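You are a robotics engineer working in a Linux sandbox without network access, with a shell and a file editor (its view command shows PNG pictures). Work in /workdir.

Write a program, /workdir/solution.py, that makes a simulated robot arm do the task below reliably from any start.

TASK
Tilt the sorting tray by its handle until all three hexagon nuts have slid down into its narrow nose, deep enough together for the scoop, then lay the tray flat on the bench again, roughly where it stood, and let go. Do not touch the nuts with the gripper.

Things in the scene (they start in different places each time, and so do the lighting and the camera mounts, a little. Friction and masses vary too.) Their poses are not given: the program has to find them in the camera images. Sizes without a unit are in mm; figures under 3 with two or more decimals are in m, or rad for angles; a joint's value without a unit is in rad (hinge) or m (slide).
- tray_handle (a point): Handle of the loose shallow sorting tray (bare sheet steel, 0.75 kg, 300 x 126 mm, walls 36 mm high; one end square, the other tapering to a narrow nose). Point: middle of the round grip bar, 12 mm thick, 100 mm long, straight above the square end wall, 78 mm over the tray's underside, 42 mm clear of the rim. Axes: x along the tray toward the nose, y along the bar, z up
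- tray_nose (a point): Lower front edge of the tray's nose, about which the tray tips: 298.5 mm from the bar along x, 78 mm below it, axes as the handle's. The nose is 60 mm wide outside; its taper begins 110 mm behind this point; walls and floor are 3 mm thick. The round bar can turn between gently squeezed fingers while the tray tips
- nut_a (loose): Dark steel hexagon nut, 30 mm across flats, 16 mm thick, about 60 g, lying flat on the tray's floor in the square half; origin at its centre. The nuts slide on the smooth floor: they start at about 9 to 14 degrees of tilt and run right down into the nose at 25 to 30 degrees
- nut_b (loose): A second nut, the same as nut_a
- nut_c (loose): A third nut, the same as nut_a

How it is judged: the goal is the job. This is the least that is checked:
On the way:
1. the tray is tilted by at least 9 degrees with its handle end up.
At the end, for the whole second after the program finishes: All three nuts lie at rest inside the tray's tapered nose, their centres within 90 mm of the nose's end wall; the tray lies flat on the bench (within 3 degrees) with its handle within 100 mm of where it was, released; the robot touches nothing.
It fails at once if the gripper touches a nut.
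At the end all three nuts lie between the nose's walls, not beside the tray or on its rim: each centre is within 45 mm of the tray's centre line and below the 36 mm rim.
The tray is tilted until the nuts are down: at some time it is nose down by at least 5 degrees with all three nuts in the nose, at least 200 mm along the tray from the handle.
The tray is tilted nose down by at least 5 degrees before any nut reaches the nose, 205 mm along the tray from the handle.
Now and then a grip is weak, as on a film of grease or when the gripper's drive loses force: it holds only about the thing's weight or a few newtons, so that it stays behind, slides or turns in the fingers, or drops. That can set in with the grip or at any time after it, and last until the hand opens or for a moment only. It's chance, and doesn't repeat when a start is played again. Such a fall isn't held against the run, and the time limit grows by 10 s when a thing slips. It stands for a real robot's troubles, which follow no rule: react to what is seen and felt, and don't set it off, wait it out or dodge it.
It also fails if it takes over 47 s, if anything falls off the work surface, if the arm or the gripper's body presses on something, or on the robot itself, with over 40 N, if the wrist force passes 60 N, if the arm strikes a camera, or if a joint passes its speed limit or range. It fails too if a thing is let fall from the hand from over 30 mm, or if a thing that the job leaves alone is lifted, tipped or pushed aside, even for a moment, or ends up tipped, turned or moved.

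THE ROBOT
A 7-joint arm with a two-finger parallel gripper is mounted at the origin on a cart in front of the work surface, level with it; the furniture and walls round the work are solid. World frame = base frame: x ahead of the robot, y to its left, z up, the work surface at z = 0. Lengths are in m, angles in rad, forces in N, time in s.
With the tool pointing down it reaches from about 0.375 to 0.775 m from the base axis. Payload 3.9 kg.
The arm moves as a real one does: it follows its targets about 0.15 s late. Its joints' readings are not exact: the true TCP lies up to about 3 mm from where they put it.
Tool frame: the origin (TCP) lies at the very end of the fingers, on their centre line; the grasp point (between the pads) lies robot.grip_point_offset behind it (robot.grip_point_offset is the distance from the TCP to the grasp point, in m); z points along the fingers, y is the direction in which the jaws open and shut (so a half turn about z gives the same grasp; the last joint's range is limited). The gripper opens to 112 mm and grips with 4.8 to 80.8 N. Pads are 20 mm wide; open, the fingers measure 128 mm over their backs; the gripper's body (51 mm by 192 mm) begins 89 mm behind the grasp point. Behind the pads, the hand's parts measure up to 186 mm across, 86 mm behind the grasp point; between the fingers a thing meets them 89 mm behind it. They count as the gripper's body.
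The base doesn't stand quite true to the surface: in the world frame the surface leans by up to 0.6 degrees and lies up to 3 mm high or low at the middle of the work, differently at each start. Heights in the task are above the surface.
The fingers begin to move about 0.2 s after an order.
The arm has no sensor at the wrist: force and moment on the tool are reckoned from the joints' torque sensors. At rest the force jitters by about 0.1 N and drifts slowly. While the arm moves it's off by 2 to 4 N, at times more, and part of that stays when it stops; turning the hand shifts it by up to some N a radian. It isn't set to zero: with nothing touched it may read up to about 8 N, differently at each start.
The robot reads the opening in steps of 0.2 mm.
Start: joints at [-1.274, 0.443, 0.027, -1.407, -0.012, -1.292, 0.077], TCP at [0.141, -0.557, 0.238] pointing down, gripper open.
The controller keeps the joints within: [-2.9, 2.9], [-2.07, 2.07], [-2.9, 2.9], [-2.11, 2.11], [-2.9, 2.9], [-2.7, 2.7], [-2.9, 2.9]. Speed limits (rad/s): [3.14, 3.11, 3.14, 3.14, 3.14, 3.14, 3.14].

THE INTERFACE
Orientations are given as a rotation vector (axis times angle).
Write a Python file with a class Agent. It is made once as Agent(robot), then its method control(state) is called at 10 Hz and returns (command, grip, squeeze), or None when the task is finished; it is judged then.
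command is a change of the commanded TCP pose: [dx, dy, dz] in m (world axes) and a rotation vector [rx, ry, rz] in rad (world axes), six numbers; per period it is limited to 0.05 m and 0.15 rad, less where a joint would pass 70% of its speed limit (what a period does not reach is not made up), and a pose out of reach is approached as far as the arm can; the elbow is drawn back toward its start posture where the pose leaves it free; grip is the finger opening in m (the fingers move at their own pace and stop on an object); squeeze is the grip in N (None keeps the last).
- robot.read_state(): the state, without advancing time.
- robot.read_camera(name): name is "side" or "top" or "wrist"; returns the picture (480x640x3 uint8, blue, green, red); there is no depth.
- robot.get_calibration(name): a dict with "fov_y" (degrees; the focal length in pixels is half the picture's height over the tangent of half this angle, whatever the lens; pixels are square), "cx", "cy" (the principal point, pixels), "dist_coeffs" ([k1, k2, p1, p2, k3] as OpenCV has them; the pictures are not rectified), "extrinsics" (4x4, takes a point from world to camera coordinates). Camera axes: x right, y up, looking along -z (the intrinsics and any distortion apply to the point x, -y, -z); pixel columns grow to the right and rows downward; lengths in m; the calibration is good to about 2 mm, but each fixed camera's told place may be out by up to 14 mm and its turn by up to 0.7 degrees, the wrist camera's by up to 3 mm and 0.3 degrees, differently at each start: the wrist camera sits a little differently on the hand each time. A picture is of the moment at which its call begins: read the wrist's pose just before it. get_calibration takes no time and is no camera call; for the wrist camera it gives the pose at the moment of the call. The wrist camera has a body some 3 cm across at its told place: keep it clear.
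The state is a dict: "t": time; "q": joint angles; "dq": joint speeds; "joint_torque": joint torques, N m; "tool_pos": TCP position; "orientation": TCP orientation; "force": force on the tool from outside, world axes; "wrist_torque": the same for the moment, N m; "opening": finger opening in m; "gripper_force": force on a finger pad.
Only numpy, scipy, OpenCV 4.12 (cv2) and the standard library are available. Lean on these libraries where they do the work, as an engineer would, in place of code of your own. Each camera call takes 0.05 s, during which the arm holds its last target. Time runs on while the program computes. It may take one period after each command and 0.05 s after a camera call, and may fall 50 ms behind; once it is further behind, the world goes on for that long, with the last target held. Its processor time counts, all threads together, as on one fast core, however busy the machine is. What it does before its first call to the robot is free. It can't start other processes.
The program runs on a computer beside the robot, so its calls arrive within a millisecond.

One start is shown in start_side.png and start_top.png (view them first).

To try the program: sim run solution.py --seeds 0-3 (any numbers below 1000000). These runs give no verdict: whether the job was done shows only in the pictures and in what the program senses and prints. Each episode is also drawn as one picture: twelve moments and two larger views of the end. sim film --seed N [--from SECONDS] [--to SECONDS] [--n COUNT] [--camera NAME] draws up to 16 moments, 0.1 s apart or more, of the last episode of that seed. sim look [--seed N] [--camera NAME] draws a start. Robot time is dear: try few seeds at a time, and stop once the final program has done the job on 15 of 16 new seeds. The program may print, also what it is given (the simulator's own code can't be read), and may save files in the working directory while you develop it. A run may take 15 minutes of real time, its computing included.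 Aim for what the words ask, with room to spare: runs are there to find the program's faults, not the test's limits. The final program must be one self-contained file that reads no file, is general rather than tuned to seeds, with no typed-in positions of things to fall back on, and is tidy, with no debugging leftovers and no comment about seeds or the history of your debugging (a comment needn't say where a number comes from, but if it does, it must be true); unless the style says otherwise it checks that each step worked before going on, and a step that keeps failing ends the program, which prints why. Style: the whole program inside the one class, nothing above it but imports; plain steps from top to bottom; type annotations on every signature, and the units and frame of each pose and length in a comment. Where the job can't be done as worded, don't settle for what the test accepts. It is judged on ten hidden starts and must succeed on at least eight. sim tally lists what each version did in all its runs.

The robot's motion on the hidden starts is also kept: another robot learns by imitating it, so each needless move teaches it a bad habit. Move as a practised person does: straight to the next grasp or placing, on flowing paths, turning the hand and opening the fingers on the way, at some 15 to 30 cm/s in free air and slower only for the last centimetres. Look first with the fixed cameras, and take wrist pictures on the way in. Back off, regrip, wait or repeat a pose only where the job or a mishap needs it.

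View /workdir/start_side.png

View /workdir/start_top.png

```bash
cd /workdir; ls -la; sim --help; sim run --help; sim look --help; nproc
```

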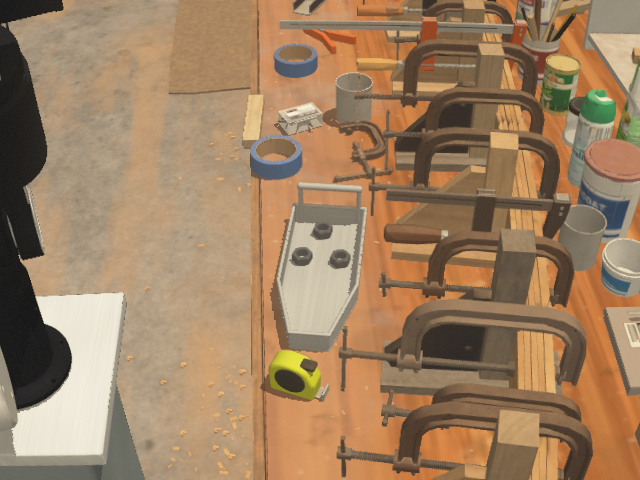

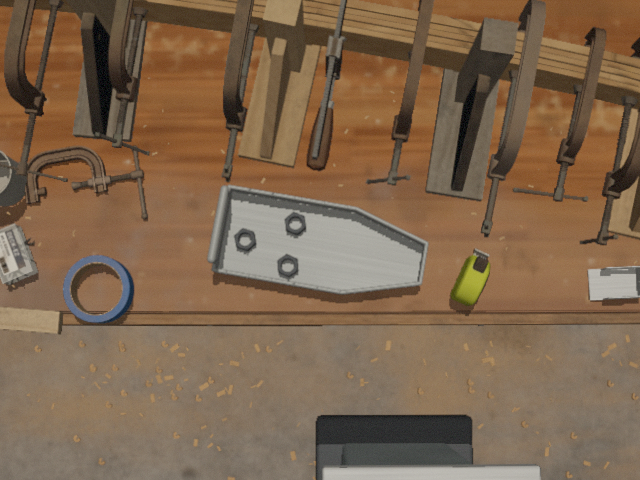

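```text
total 920
drwxr-xr-x  3 agent agent   4096 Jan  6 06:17 .
drwxr-xr-x 23 root  root    4096 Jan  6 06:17 ..
drwxr-xr-x  2 agent agent   4096 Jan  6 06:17 pics
-rw-r--r--  1 agent agent 435434 Jan  1  1970 start_side.png
-rw-r--r--  1 agent agent 487742 Jan  1  1970 start_top.png
usage: sim [-h] {run,look,film,tally} ...

positional arguments:
  {run,look,film,tally}

options:
  -h, --help            show this help message and exit
usage: sim run [-h] [--seeds SEEDS] [--film] program

positional arguments:
  program

options:
  -h, --help     show this help message and exit
  --seeds SEEDS
  --film
usage: sim look [-h] [--seed SEED] [--camera CAMERA]

options:
  -h, --help       show this help message and exit
  --seed SEED
  --camera CAMERA
4
```

```bash
cd /workdir; for s in 1 2 3 4 5 6; do sim look --seed $s --camera top; done; sim look --seed 1; sim film --help; ls pics; python3 -c "import cv2,scipy;print(cv2.__version__,scipy.__version__)"; python3 -c "import matplotlib"
```

```text
picture: /workdir/pics/look_1.png
picture: /workdir/pics/look_2.png
picture: /workdir/pics/look_3.png
picture: /workdir/pics/look_4.png
picture: /workdir/pics/look_5.png
picture: /workdir/pics/look_6.png
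picture: /workdir/pics/look_7.png
usage: sim film [-h] [--seed SEED] [--from START] [--to STOP] [--n N]
                [--camera CAMERA]

options:
  -h, --help       show this help message and exit
  --seed SEED
  --from START
  --to STOP
  --n N
  --camera CAMERA
look_1.png
look_2.png
look_3.png
look_4.png
look_5.png
look_6.png
look_7.png
4.12.0 1.16.1
Traceback (most recent call last):
  File "<string>", line 1, in <module>
    import matplotlib
ModuleNotFoundError: No module named 'matplotlib'
```

```bash
cd /workdir; python3 -c "
import cv2,numpy as np
im=[cv2.imread(f'pics/look_{i}.png') for i in range(1,8)]
print([i.shape for i in im])
cv2.imwrite('m.png',np.vstack([np.hstack(im[0:3]),np.hstack(im[3:6])]))"
```

View /workdir/m.png

View /workdir/pics/look_7.png

```text
[(480, 640, 3), (480, 640, 3), (480, 640, 3), (480, 640, 3), (480, 640, 3), (480, 640, 3), (480, 640, 3)]
```

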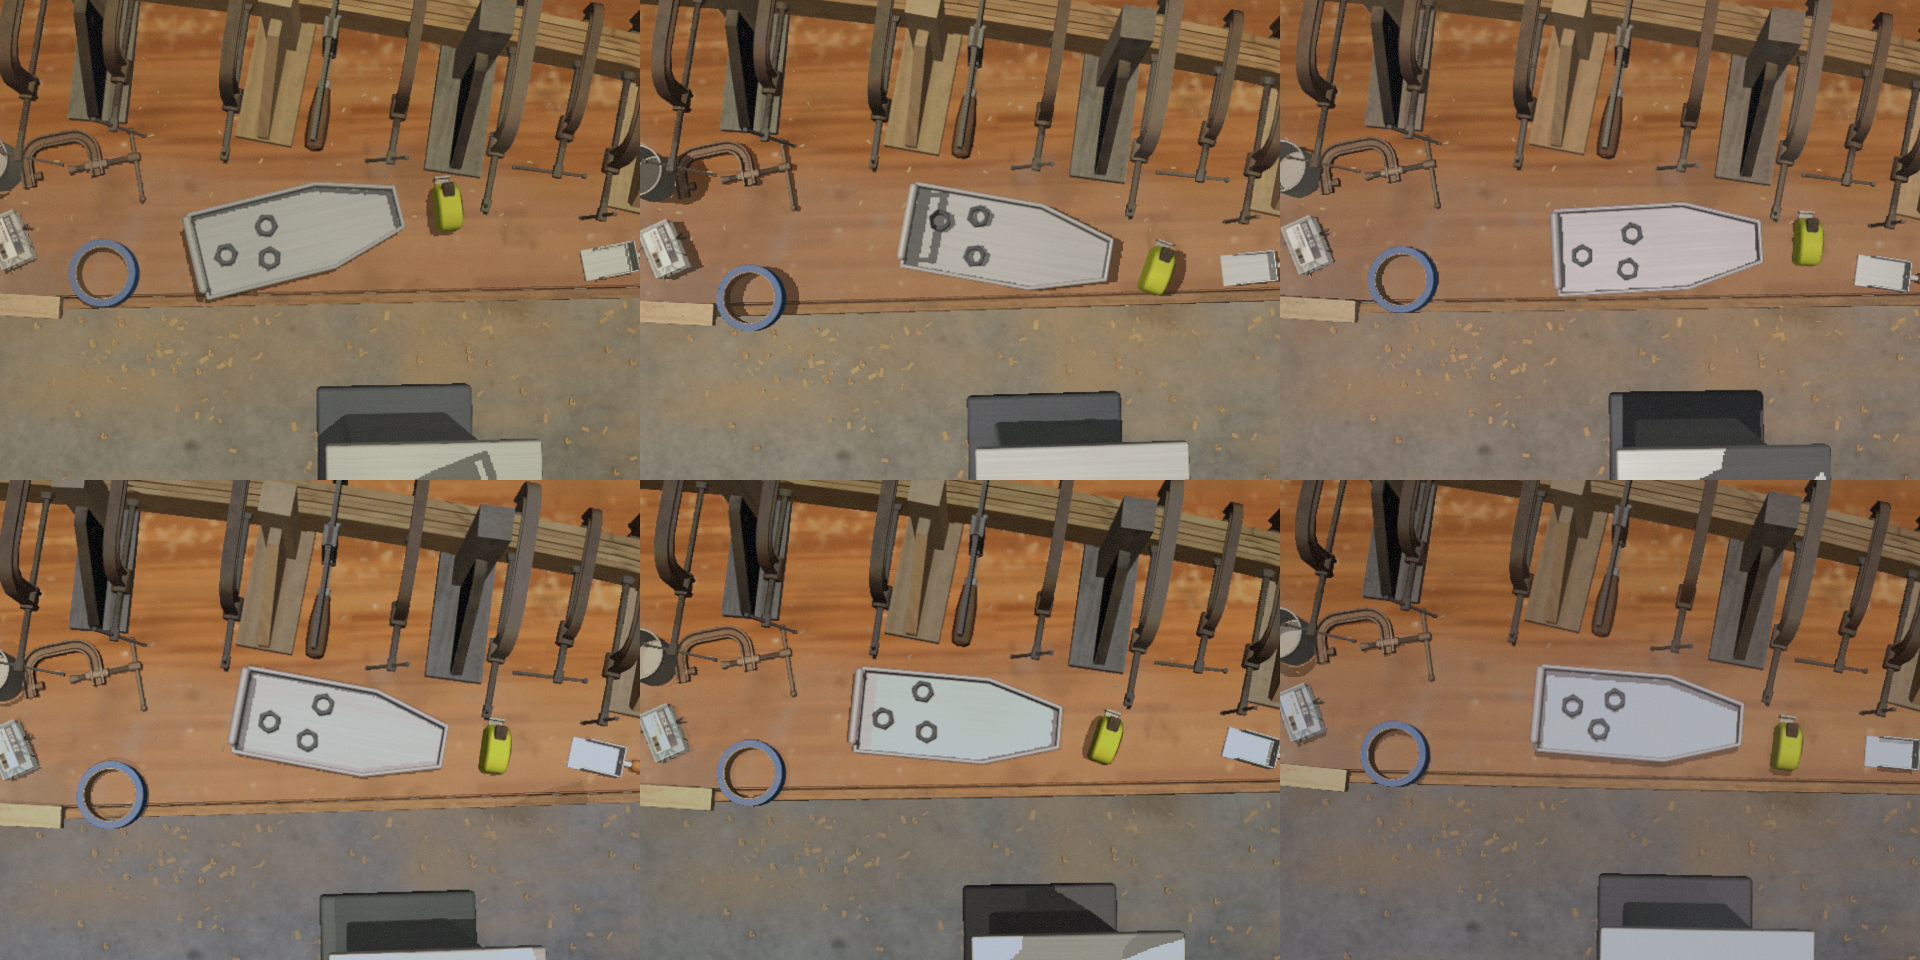

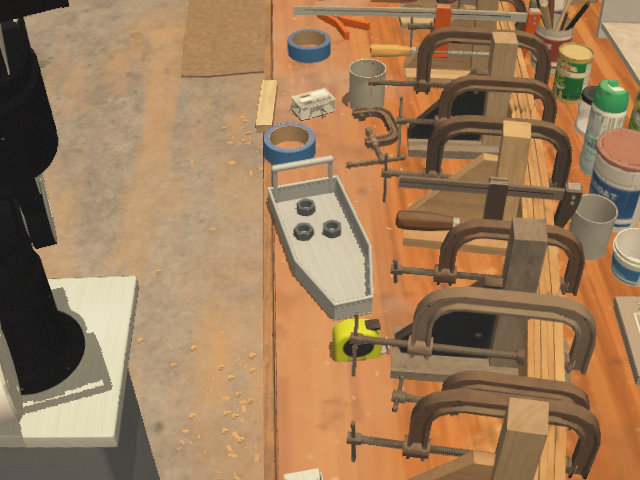

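```bash
cd /workdir; mkdir -p d; cat > probe.py <<'E'
import numpy as np, cv2, pickle, time, os
class Agent:
    def __init__(s, robot):
        s.r=robot
    def control(s, st):
        r=s.r
        d={'st':st}
        for n in ('top','side','wrist'):
            d[n]=(r.read_camera(n), r.get_calibration(n))
        k=len([f for f in os.listdir('d') if f.startswith('p')])
        pickle.dump(d,open(f'd/p{k}.pkl','wb'))
        if k==0:
            np.set_printoptions(precision=4,suppress=True)
            print(st, r.grip_point_offset, [a for a in dir(r) if a[0]!='_'])
            for n in ('top','side','wrist'): print(n,d[n][1], np.linalg.inv(d[n][1]['extrinsics']))
        return None
E
sim run probe.py --seeds 0-3; ls d pics; sim tally
```

```text
seed 0: ran (1.45 s)
  peaks (forces smoothed over 0.04 s; joint_speed as a share of its limit): {'wrist_N': 0.02, 'joint_speed': 0.0}
seed 1: ran (1.45 s)
  peaks (forces smoothed over 0.04 s; joint_speed as a share of its limit): {'wrist_N': 0.02, 'joint_speed': 0.0}
seed 2: ran (1.45 s)
  peaks (forces smoothed over 0.04 s; joint_speed as a share of its limit): {'wrist_N': 0.02, 'joint_speed': 0.0}
seed 3: ran (1.45 s)
  peaks (forces smoothed over 0.04 s; joint_speed as a share of its limit): {'wrist_N': 0.02, 'joint_speed': 0.0}
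  printed:
    {'t': 0.0, 'q': array([-1.2741,  0.4435,  0.0275, -1.408 , -0.0121, -1.2916,  0.077 ]), 'dq': array([ 0.0001,  0.0009, -0.0002, -0.0012, -0.0001, -0.0002,  0.0001]), 'joint_torque': array([ -1.2396, -31.8889,  -2.3151,  12.4413,  -0.9333,   0.0064,
             0.0888]), 'tool_pos': array([ 0.141 , -0.5571,  0.2378]), 'orientation': array([-2.4783,  1.9292,  0.0017]), 'force': array([1.3501, 0.6965, 1.4971]), 'wrist_torque': array([-0.0196, -0.0915,  0.0519]), 'gripper_force': 0.0, 'opening': 0.11205200000000001} 0.0115 ['IKError', 'get_calibration', 'grip_point_offset', 'read_camera', 'read_state']
    top {'fov_y': 28.78367890701862, 'cx': 331.9324199200547, 'cy': 238.97767970987326, 'dist_coeffs': array([-0.1053,  0.    ,  0.    ,  0.    ,  0.    ]), 'extrinsics': array([[-0.0122, -0.9999, -0.0021,  0.1554],
           [ 0.996 , -0.0123,  0.0884, -0.4597],
           [-0.0884, -0.001 ,  0.9961, -1.3681],
           [ 0.    ,  0.    ,  0.    ,  1.    ]])} [[-0.0122  0.996  -0.0884  0.3387]
     [-0.9999 -0.0123 -0.001   0.1484]
     [-0.0021  0.0884  0.9961  1.4037]
     [ 0.      0.      0.      1.    ]]
    side {'fov_y': 31.6097184893174, 'cx': 323.2100049617547, 'cy': 248.64060817657412, 'dist_coeffs': array([-0.2615,  0.    ,  0.    ,  0.    ,  0.    ]), 'extrinsics': array([[ 0.9977, -0.0588,  0.0337, -0.4693],
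           [ 0.0139,  0.6647,  0.747 , -0.1535],
           [-0.0663, -0.7448,  0.664 , -1.2251],
           [ 0.    ,  0.    ,  0.    ,  1.    ]])} [[ 0.9977  0.0139 -0.0663  0.3891]
     [-0.0588  0.6647 -0.7448 -0.838 ]
     [ 0.0337  0.747   0.664   0.9439]
     [ 0.      0.      0.      1.    ]]
    wrist {'fov_y': 66.85624381929642, 'cx': 324.96898995952654, 'cy': 240.8376760715214, 'dist_coeffs': array([-0.0047,  0.    ,  0.    ,  0.    ,  0.    ]), 'extrinsics': array([[-0.9694, -0.2453, -0.0004,  0.0093],
           [ 0.2391, -0.9445, -0.2255, -0.5297],
           [ 0.055 , -0.2187,  0.9743, -0.5639],
           [ 0.    ,  0.    ,  0.    ,  1.    ]])} [[-0.9694  0.2391  0.055   0.1666]
     [-0.2453 -0.9445 -0.2187 -0.6213]
     [-0.0004 -0.2255  0.9743  0.4299]
     [ 0.      0.      0.      1.    ]]
4 run
d:
p0.pkl
p1.pkl
p2.pkl
p3.pkl

pics:
look_1.png
look_2.png
look_3.png
look_4.png
look_5.png
look_6.png
look_7.png
version 1, probe.py: 4 runs, on seeds 0-3; peak wrist force 0 N, highest fall 0 mm, largest shift of a thing to be left alone 0 mm
The program as it stands hasn't run.
```

```bash
cd /workdir; python3 -c "
import cv2,numpy as np,pickle
from scipy.spatial.transform import Rotation as R
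np.set_printoptions(precision=4,suppress=True)
rows=[]
for k in range(4):
  d=pickle.load(open(f'd/p{k}.pkl','rb'))
  T=np.eye(4);T[:3,:3]=R.from_rotvec(d['st']['orientation']).as_matrix();T[:3,3]=d['st']['tool_pos']
  print(np.linalg.inv(T)@np.linalg.inv(d['wrist'][1]['extrinsics']), d['wrist'][1]['fov_y'],d['wrist'][1]['dist_coeffs'])
print(T)
d=pickle.load(open('d/p0.pkl','rb'))
a=cv2.resize(d['top'][0][160:320,180:460],None,fx=4,fy=4,interpolation=cv2.INTER_CUBIC)
b=cv2.resize(d['side'][0][170:370,250:400],None,fx=4,fy=4,interpolation=cv2.INTER_CUBIC)
m=np.zeros((1120,1760,3),np.uint8);m[:640,:1120]=a;m[:800,1140:1740]=b;m[640:,:640]=d['wrist'][0]
cv2.imwrite('m.png',m)"
```

View /workdir/m.png

```text
[[-0.0001  0.9746  0.2241  0.0683]
 [ 1.     -0.      0.0003 -0.0091]
 [ 0.0003  0.2241 -0.9746 -0.1922]
 [ 0.      0.      0.      1.    ]] 66.85624381929642 [-0.0047  0.      0.      0.      0.    ]
[[-0.0001  0.9746  0.2241  0.0683]
 [ 1.     -0.      0.0003 -0.0091]
 [ 0.0003  0.2241 -0.9746 -0.1922]
 [ 0.      0.      0.      1.    ]] 66.85624381929642 [-0.0047  0.      0.      0.      0.    ]
[[-0.0001  0.9746  0.2241  0.0683]
 [ 1.      0.      0.0003 -0.0091]
 [ 0.0003  0.2241 -0.9746 -0.1922]
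 [ 0.      0.      0.      1.    ]] 66.85624381929642 [-0.0047  0.      0.      0.      0.    ]
[[-0.0001  0.9746  0.2241  0.0683]
 [ 1.     -0.      0.0003 -0.0091]
 [ 0.0003  0.2241 -0.9746 -0.1922]
 [ 0.      0.      0.      1.    ]] 66.85624381929642 [-0.0047  0.      0.      0.      0.    ]
[[ 0.2453 -0.9694 -0.0003  0.141 ]
 [-0.9694 -0.2453  0.0014 -0.5571]
 [-0.0014 -0.0001 -1.      0.2378]
 [ 0.      0.      0.      1.    ]]
```

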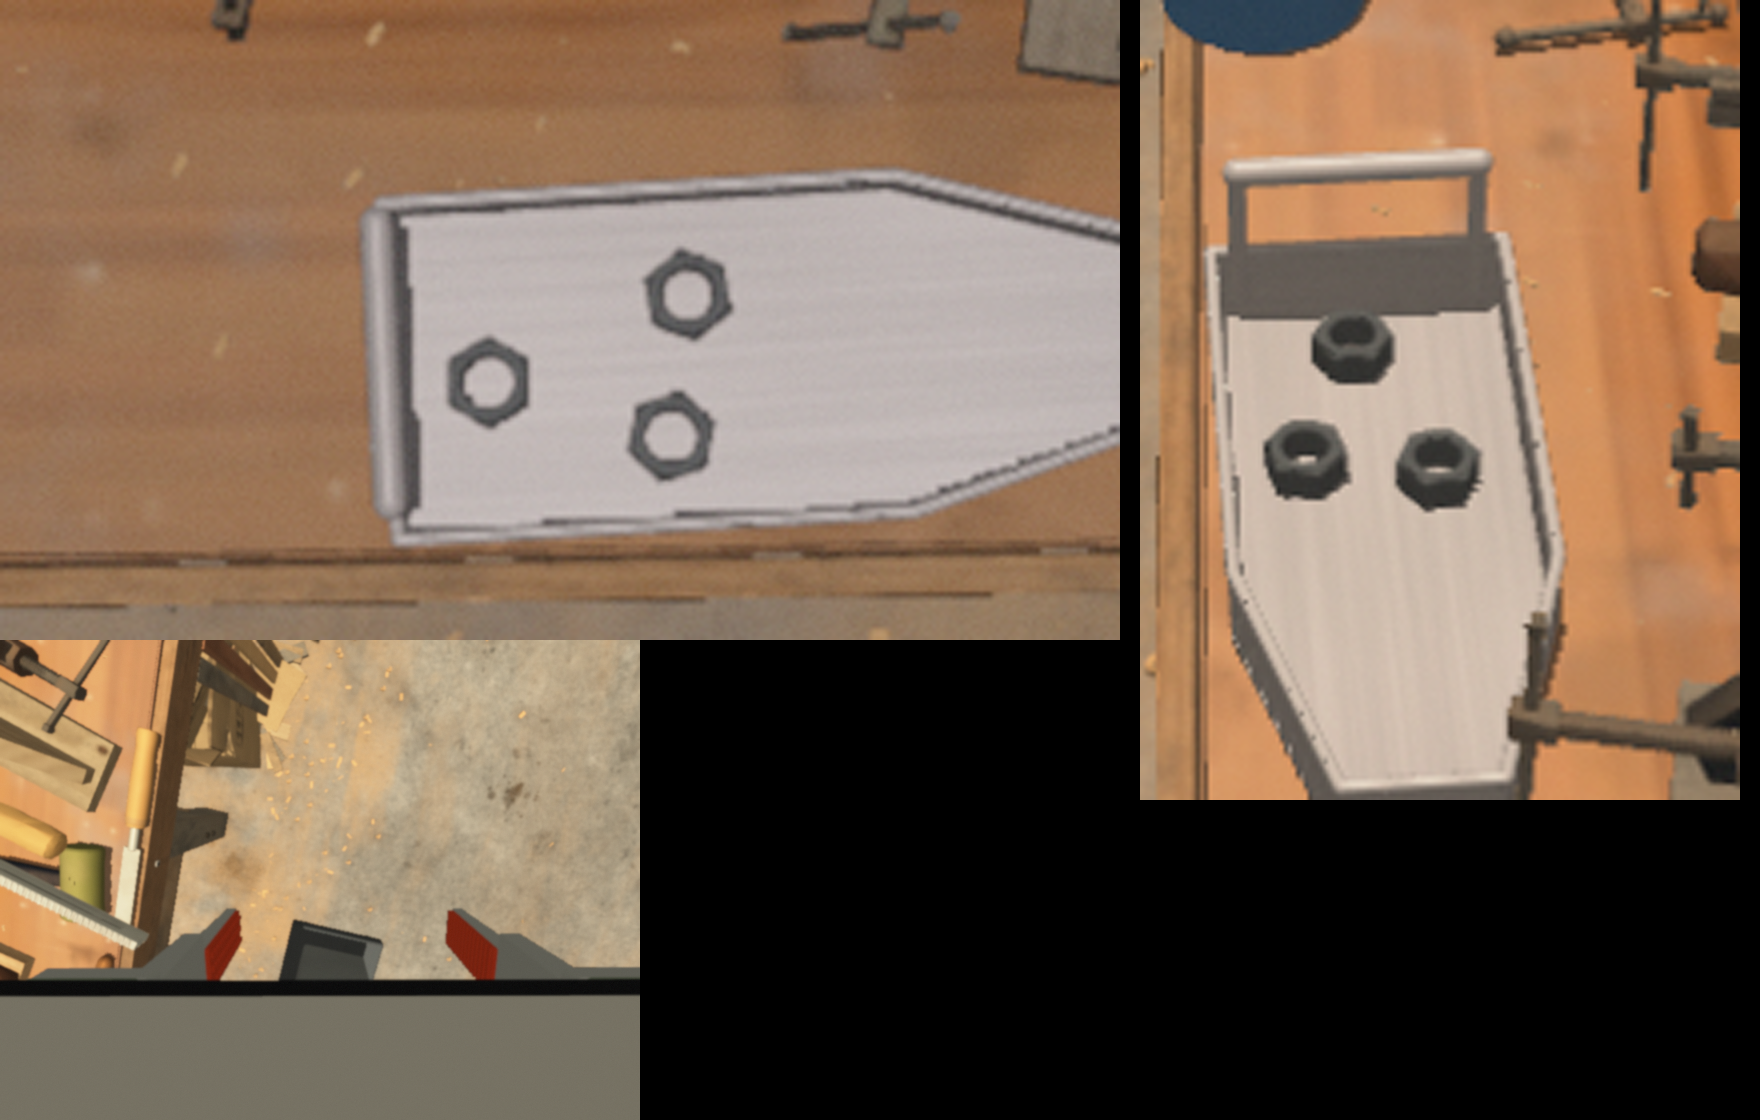

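```bash
cd /workdir; python3 -c "
import cv2,numpy as np,pickle
np.set_printoptions(precision=4,suppress=True)
rows=[]
for k in range(4):
  d=pickle.load(open(f'd/p{k}.pkl','rb'))
  print(np.linalg.inv(d['top'][1]['extrinsics'])[:3,3],np.linalg.inv(d['side'][1]['extrinsics'])[:3,3])
  r=[]
  for n in ('top','side','wrist'):
    f=cv2.GaussianBlur(d[n][0].astype(np.float32),(0,0),0.8)
    w=(f[...,2]-f[...,0])/(f[...,2]+f[...,0]+10)
    r.append(np.clip(w*400+60,0,255).astype(np.uint8))
  rows.append(np.hstack(r))
cv2.imwrite('m.png',np.vstack(rows[:3]))
d=pickle.load(open('d/p0.pkl','rb'))
cv2.imwrite('m2.png',cv2.resize(d['wrist'][0][240:380,:],None,fx=3,fy=3))
"
```

View /workdir/m.png

```text
[0.3387 0.1484 1.4037] [ 0.3891 -0.838   0.9439]
[0.3565 0.1645 1.377 ] [ 0.4248 -0.8358  0.956 ]
[0.3359 0.1425 1.4132] [ 0.4225 -0.843   0.9442]
[0.3554 0.1636 1.3898] [ 0.3992 -0.8456  0.9282]
```

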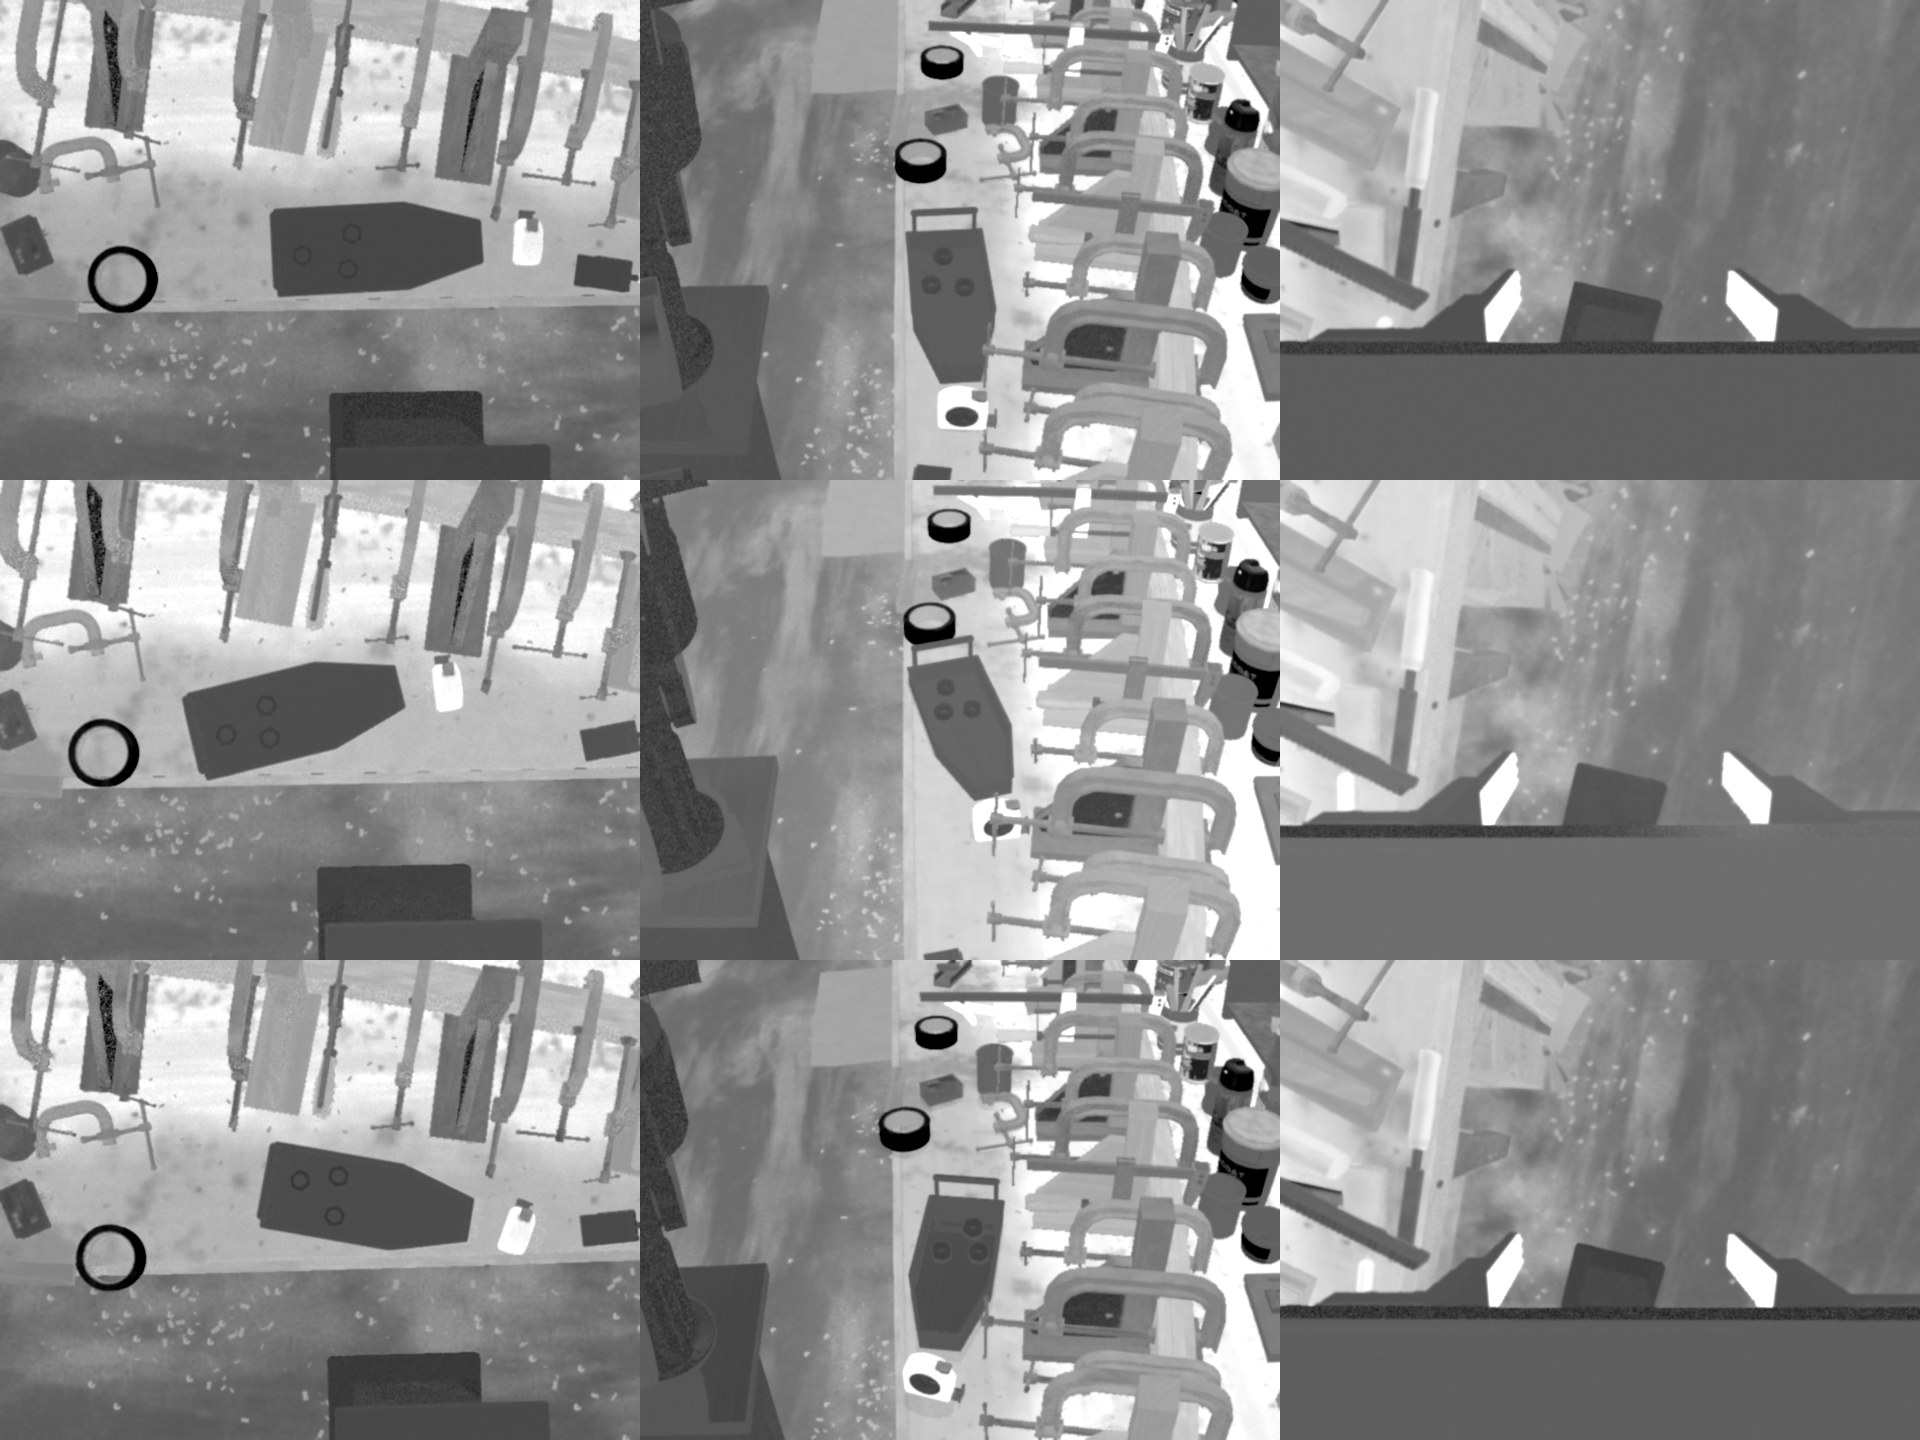

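```bash
cd /workdir; cat > solution.py <<'E'
from collections.abc import Callable, Iterator, Generator
from typing import Any

import cv2
import numpy as np
from scipy.interpolate import BPoly
from scipy.ndimage import gaussian_filter1d, map_coordinates
from scipy.optimize import least_squares
from scipy.spatial.transform import Rotation


class Agent:
    PERIOD = 0.1
    OUTLINE = np.array([[-0.0015, -0.063], [0.1885, -0.063], [0.2985, -0.030],
                        [0.2985, 0.030], [0.1885, 0.063], [-0.0015, 0.063]])
    UNDERSIDE_Z = -0.078
    RIM_Z = -0.042
    NOSE = np.array([0.2985, 0.0, -0.078])
    BAR_RADIUS = 0.006
    BAR_HALF_LENGTH = 0.050
    GRIP_DEPTH = 0.019
    OPEN = 0.045
    SQUEEZE = 20.0

    def __init__(self, robot: Any) -> None:
        self.robot = robot
        self.state = robot.read_state()
        self.target = self.tool_pose(self.state)
        self.grip = self.state["opening"]
        self.tray = np.eye(4)
        self.steps = self.job()

    def control(self, state: dict) -> tuple | None:
        self.state = state
        try:
            goal = next(self.steps)
        except StopIteration:
            return None
        turn = Rotation.from_matrix(goal[:3, :3] @ self.target[:3, :3].T).as_rotvec()
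        command = np.r_[goal[:3, 3] - self.target[:3, 3], turn]
        self.target = goal
        return command, self.grip, self.SQUEEZE

    def job(self):
        self.tray = self.find_tray()
        yield from self.reach()
        self.grip = 0.0
        for _ in range(15):
            yield self.target
            if self.state["opening"] < 0.015 and self.state["gripper_force"] > 0.6 * self.SQUEEZE:
                break
        grasp = self.target
        for d in self.ramp(0.16, 0.09, 0.25):
            yield self.tipped(d / 0.3085) @ np.linalg.inv(self.tray) @ grasp
        for k in range(4):
            yield self.target
        self.snap()
        for d in self.ramp(0.16, 0.15, 0.15):
            yield self.tipped((0.16 - d) / 0.3085) @ np.linalg.inv(self.tray) @ grasp
        yield self.target
        self.grip = self.OPEN
        for _ in range(15):
            yield self.target
            if self.state["opening"] > 0.025:
                break
        for d in self.ramp(0.08, 0.2, 0.5):
            yield self.pose([0, 0, d]) @ grasp
        yield self.target
        self.snap()

    def reach(self):
        start = self.target
        aim = self.grasp_pose()
        a, b = start[:3, 3], aim[:3, 3]
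        mid = (a + b) / 2
        mid[:2] *= 0.58 / np.linalg.norm(mid[:2])
        mid[2] = a[2]
        curve = BPoly(np.array([a, mid, b + [0, 0, 0.2], b + [0, 0, 0.1], b])[:, None], [0, 1])
        s = np.linspace(0, 1, 200)
        arc = np.r_[0, np.cumsum(np.linalg.norm(np.diff(curve(s), axis=0), axis=1))]
        turn = Rotation.from_matrix(aim[:3, :3] @ start[:3, :3].T).as_rotvec()
        looks = [0.26, 0.16, 0.08]
        fix = np.zeros(6)
        self.grip = self.OPEN
        for d in self.ramp(arc[-1], 0.28, 0.25):
            if looks and arc[-1] - d < looks[0]:
                looks.pop(0)
                seen = self.fit_tray(self.look("wrist"), self.tray, self.tray_slack())
                if seen is not None:
                    self.tray = seen
            want = self.grasp_pose()
            err = np.r_[want[:3, 3] - b, Rotation.from_matrix(want[:3, :3] @ aim[:3, :3].T).as_rotvec()]
            fix += (err - fix) * (0.4 if d < arc[-1] else 1.0)
            share = min(1.0, d / (0.8 * arc[-1]))
            share = share * share * (3 - 2 * share)
            goal = self.pose(curve(np.interp(d, arc, s)) + fix[:3], turn * share + fix[3:])
            goal[:3, :3] = goal[:3, :3] @ start[:3, :3]
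            yield goal

    def tray_slack(self):
        return np.array([0.02, 0.02, 0.003, 0.002, 0.002, 0.03])

    def ramp(self, length, top_speed, braking):
        done = speed = 0.0
        while done < length:
            speed = min(top_speed, speed + 0.06, np.sqrt(2 * braking * (length - done)) - braking * self.PERIOD / 2)
            speed = max(speed, 0.015)
            done = min(length, done + speed * self.PERIOD)
            yield done

    def grasp_pose(self):
        side = np.sign(self.tray[:2, 1] @ self.tray[:2, 3])
        hand = np.array([[0, side, 0, 0], [side, 0, 0, 0], [0, 0, -1, -self.GRIP_DEPTH], [0, 0, 0, 1]])
        return self.tray @ hand

    def tipped(self, tilt):
        return self.tray @ self.pose(self.NOSE, [0, tilt, 0]) @ self.pose(-self.NOSE)

    @staticmethod
    def pose(position, rotvec=(0, 0, 0)):
        pose = np.eye(4)
        pose[:3, :3] = Rotation.from_rotvec(rotvec).as_matrix()
        pose[:3, 3] = position
        return pose

    def tool_pose(self, state):
        return self.pose(state["tool_pos"], state["orientation"])

    def look(self, name):
        calibration = self.robot.get_calibration(name)
        picture = self.robot.read_camera(name)
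        return self.view(name, picture, calibration)

    def view(self, name, picture, calibration):
        focal = picture.shape[0] / 2 / np.tan(np.radians(calibration["fov_y"]) / 2)
        blue, _, red = cv2.split(picture.astype(np.float32))
        return {"name": name, "picture": picture,
                "warmth": cv2.GaussianBlur((red - blue) / (red + blue + 10), (0, 0), 0.8),
                "matrix": np.array([[focal, 0, calibration["cx"]], [0, focal, calibration["cy"]], [0, 0, 1]]),
                "distortion": np.asarray(calibration["dist_coeffs"], float),
                "from_world": np.diag([1.0, -1, -1, 1]) @ calibration["extrinsics"]}

    @staticmethod
    def project(view, pose, points):
        to_camera = view["from_world"] @ pose
        seen = points.reshape(-1, 3) @ to_camera[:3, :3].T + to_camera[:3, 3]
        pixels, _ = cv2.projectPoints(seen, np.zeros(3), np.zeros(3), view["matrix"], view["distortion"])
        return pixels.reshape(*points.shape[:-1], 2)

    def find_tray(self):
        view = self.look("top")
        cell = 0.005
        xs, ys = np.arange(0.25, 0.85, cell), np.arange(-0.4, 0.7, cell)
        grid = np.stack(np.broadcast_arrays(xs[None], ys[:, None], 0.036), -1)
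        pixels = self.project(view, np.eye(4), grid).astype(np.float32)
        plan = cv2.remap(view["warmth"], pixels, None, cv2.INTER_LINEAR, borderMode=cv2.BORDER_REPLICATE)
        plan = np.clip(plan, 0, 0.35)
        half = 36
        best = (-np.inf,)
        for yaw in np.radians(np.arange(0, 360, 6)):
            rot = Rotation.from_rotvec([0, 0, yaw]).as_matrix()[:2, :2]
            corners = (self.OUTLINE - [0.15, 0]) @ rot.T / cell + half
            inside = cv2.fillConvexPoly(np.zeros((2 * half + 1,) * 2, np.float32), np.int32(corners * 16), 1.0, shift=4)
            ring = cv2.dilate(inside, np.ones((7, 7))) - inside
            score = cv2.matchTemplate(plan, ring / ring.sum() - inside / inside.sum(), cv2.TM_CCORR)
            _, peak, _, (col, row) = cv2.minMaxLoc(score)
            if peak > best[0]:
                best = (peak, np.array([xs[col + half], ys[row + half]]) - rot @ [0.15, 0], yaw)
        guess = self.pose([*best[1], -self.UNDERSIDE_Z], [0, 0, best[2]])
        self.dbg = best
        return self.fit_tray(view, guess, np.array([0.02, 0.02, 1e-5, 1e-5, 1e-5, 0.1]))

    def silhouette(self, view, tray):
        corners = np.array([[x, y, z] for z in (self.UNDERSIDE_Z, self.RIM_Z) for x, y in self.OUTLINE])
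        eye = np.linalg.inv(view["from_world"] @ tray)[:3, 3]
        across = np.cross(eye, [0, 1, 0])
        across *= self.BAR_RADIUS / np.linalg.norm(across)
        bar = np.array([side * across + [0, end * self.BAR_HALF_LENGTH, 0] for side in (-1, 1) for end in (-1, 1)])
        hulls = []
        for part in (corners, bar):
            pixels = self.project(view, tray, part).astype(np.float32)
            order = cv2.convexHull(pixels, returnPoints=False).ravel()
            hulls.append((part[order], pixels[order]))
        points, normals = [], []
        for (part, pixels), (_, other) in zip(hulls, hulls[::-1]):
            for i in range(len(part)):
                length = np.linalg.norm(part[i] - part[i - 1])
                if length < 0.02:
                    continue
                along = pixels[i] - pixels[i - 1]
                for share in np.linspace(0.1, 0.9, int(length / 0.006)):
                    if cv2.pointPolygonTest(other, (pixels[i - 1] + share * along).tolist(), True) < -3:
                        points.append(part[i - 1] + share * (part[i] - part[i - 1]))
                        normals.append(np.array([along[1], -along[0]]) / np.linalg.norm(along))
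        return np.array(points), np.array(normals)

    def fit_tray(self, view, guess, slack):
        change = np.zeros(6)
        for reach in (30, 12, 4):
            tray = guess @ self.pose(change[:3], change[3:])
            points, normals = self.silhouette(view, tray)
            pixels = self.project(view, tray, points)
            bottom = 262 if view["name"] == "wrist" else 475
            shown = np.all((pixels > 4) & (pixels < [635, bottom]), axis=1)
            points, normals, pixels = points[shown], normals[shown], pixels[shown]
            offsets = np.arange(-reach - 3, reach + 3.1, 0.5)
            lines = pixels[:, None] + normals[:, None] * offsets[:, None]
            warmth = map_coordinates(view["warmth"], [lines[..., 1], lines[..., 0]], order=1, mode="nearest")
            rise = gaussian_filter1d(np.clip(warmth, -0.05, 0.4), 2.0, axis=1, order=1)[:, 6:-6]
            rise *= np.abs(warmth[:, :-12]) < 0.17
            found = rise.max(axis=1, initial=0) > 0.012
            if found.sum() < 20:
                return None
            edges = (pixels + normals * offsets[6 + rise.argmax(axis=1), None])[found]

            def misfit(change):
                moved = self.project(view, guess @ self.pose(change[:3], change[3:]), points[found])
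                return np.sum((moved - edges) * normals[found], axis=1)

            scale = reach / 4
            def cost(u):
                m = misfit(u * slack)
                return np.r_[np.sign(m) * np.sqrt(np.log1p((m / scale) ** 2)) * scale / 2, u]
            change = least_squares(cost, change / slack, max_nfev=12, xtol=1e-3, ftol=1e-3).x * slack
        good = np.abs(misfit(change)) < 1.5
        self.fitdbg = (edges, good, len(points))
        if good.sum() < 0.5 * len(points):
            return None
        return guess @ self.pose(change[:3], change[3:])
E
cat > off.py <<'E'
import pickle,numpy as np,cv2,time
from solution import Agent
from scipy.spatial.transform import Rotation as R
np.set_printoptions(precision=4,suppress=True,linewidth=160)
cv2.setNumThreads(1)
class Rb:
    def __init__(s,d): s.d=d
    def read_state(s): return s.d['st']
    def read_camera(s,n): return s.d[n][0]
    def get_calibration(s,n): return s.d[n][1]
def desc(T): return None if T is None else (T[:3,3]*1000).round(1).tolist()+R.from_matrix(T[:3,:3]).as_euler('ZYX',degrees=True).round(2).tolist()
def draw(a,v,T):
    im=v['picture'].copy()
    if T is not None:
        for p in a.project(v,T,a.silhouette(v,T)[0]): cv2.circle(im,tuple(np.int32(p.round())),1,(0,255,0),-1)
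    return im
if __name__=='__main__':
  ims=[]
  for k in range(4):
    a=Agent(Rb(pickle.load(open(f'd/p{k}.pkl','rb'))))
    t=time.time();T=a.find_tray();print(time.time()-t,a.dbg,desc(T),a.fitdbg[1].sum(),a.fitdbg[2])
    v=a.look('side');t=time.time();S=a.fit_tray(v,T,np.array([.02,.02,.02,.01,.01,.03]));print('  ',time.time()-t,desc(S),a.fitdbg[1].sum(),a.fitdbg[2])
    ims.append(np.vstack([draw(a,a.look('top'),T)[120:360,150:550],draw(a,v,S)[120:420,150:550]]))
  cv2.imwrite('m.png',np.hstack(ims))
E
python3 off.py
```

View /workdir/m.png

```text
0.1928873062133789 (0.23030322790145874, array([0.45 , 0.235]), np.float64(4.71238898038469)) [442.1, 228.2, 78.0, -87.79, -0.0, -0.0] 108 136
   0.07293176651000977 [451.3, 236.0, 69.5, -87.67, -0.3, -0.05] 161 173
0.12674903869628906 (0.24814742803573608, array([0.4238, 0.3567]), np.float64(4.9218284906240095)) [420.6, 354.3, 78.0, -77.15, -0.0, -0.0] 136 136
   0.08421611785888672 [434.9, 324.2, 78.5, -77.37, -0.0, -0.12] 158 173
0.1244199275970459 (0.2491123080253601, array([0.4962, 0.2517]), np.float64(4.50294947014537)) [496.2, 247.5, 78.0, -102.04, -0.0, -0.0] 115 136
   0.07838726043701172 [492.3, 248.4, 90.8, -101.16, 0.16, 0.12] 168 173
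0.1338663101196289 (0.24368134140968323, array([0.5062, 0.2467]), np.float64(4.50294947014537)) [510.9, 239.6, 78.0, -104.52, -0.0, -0.0] 111 136
   0.06975650787353516 [493.7, 237.3, 86.1, -103.57, 0.02, 0.02] 166 173
```

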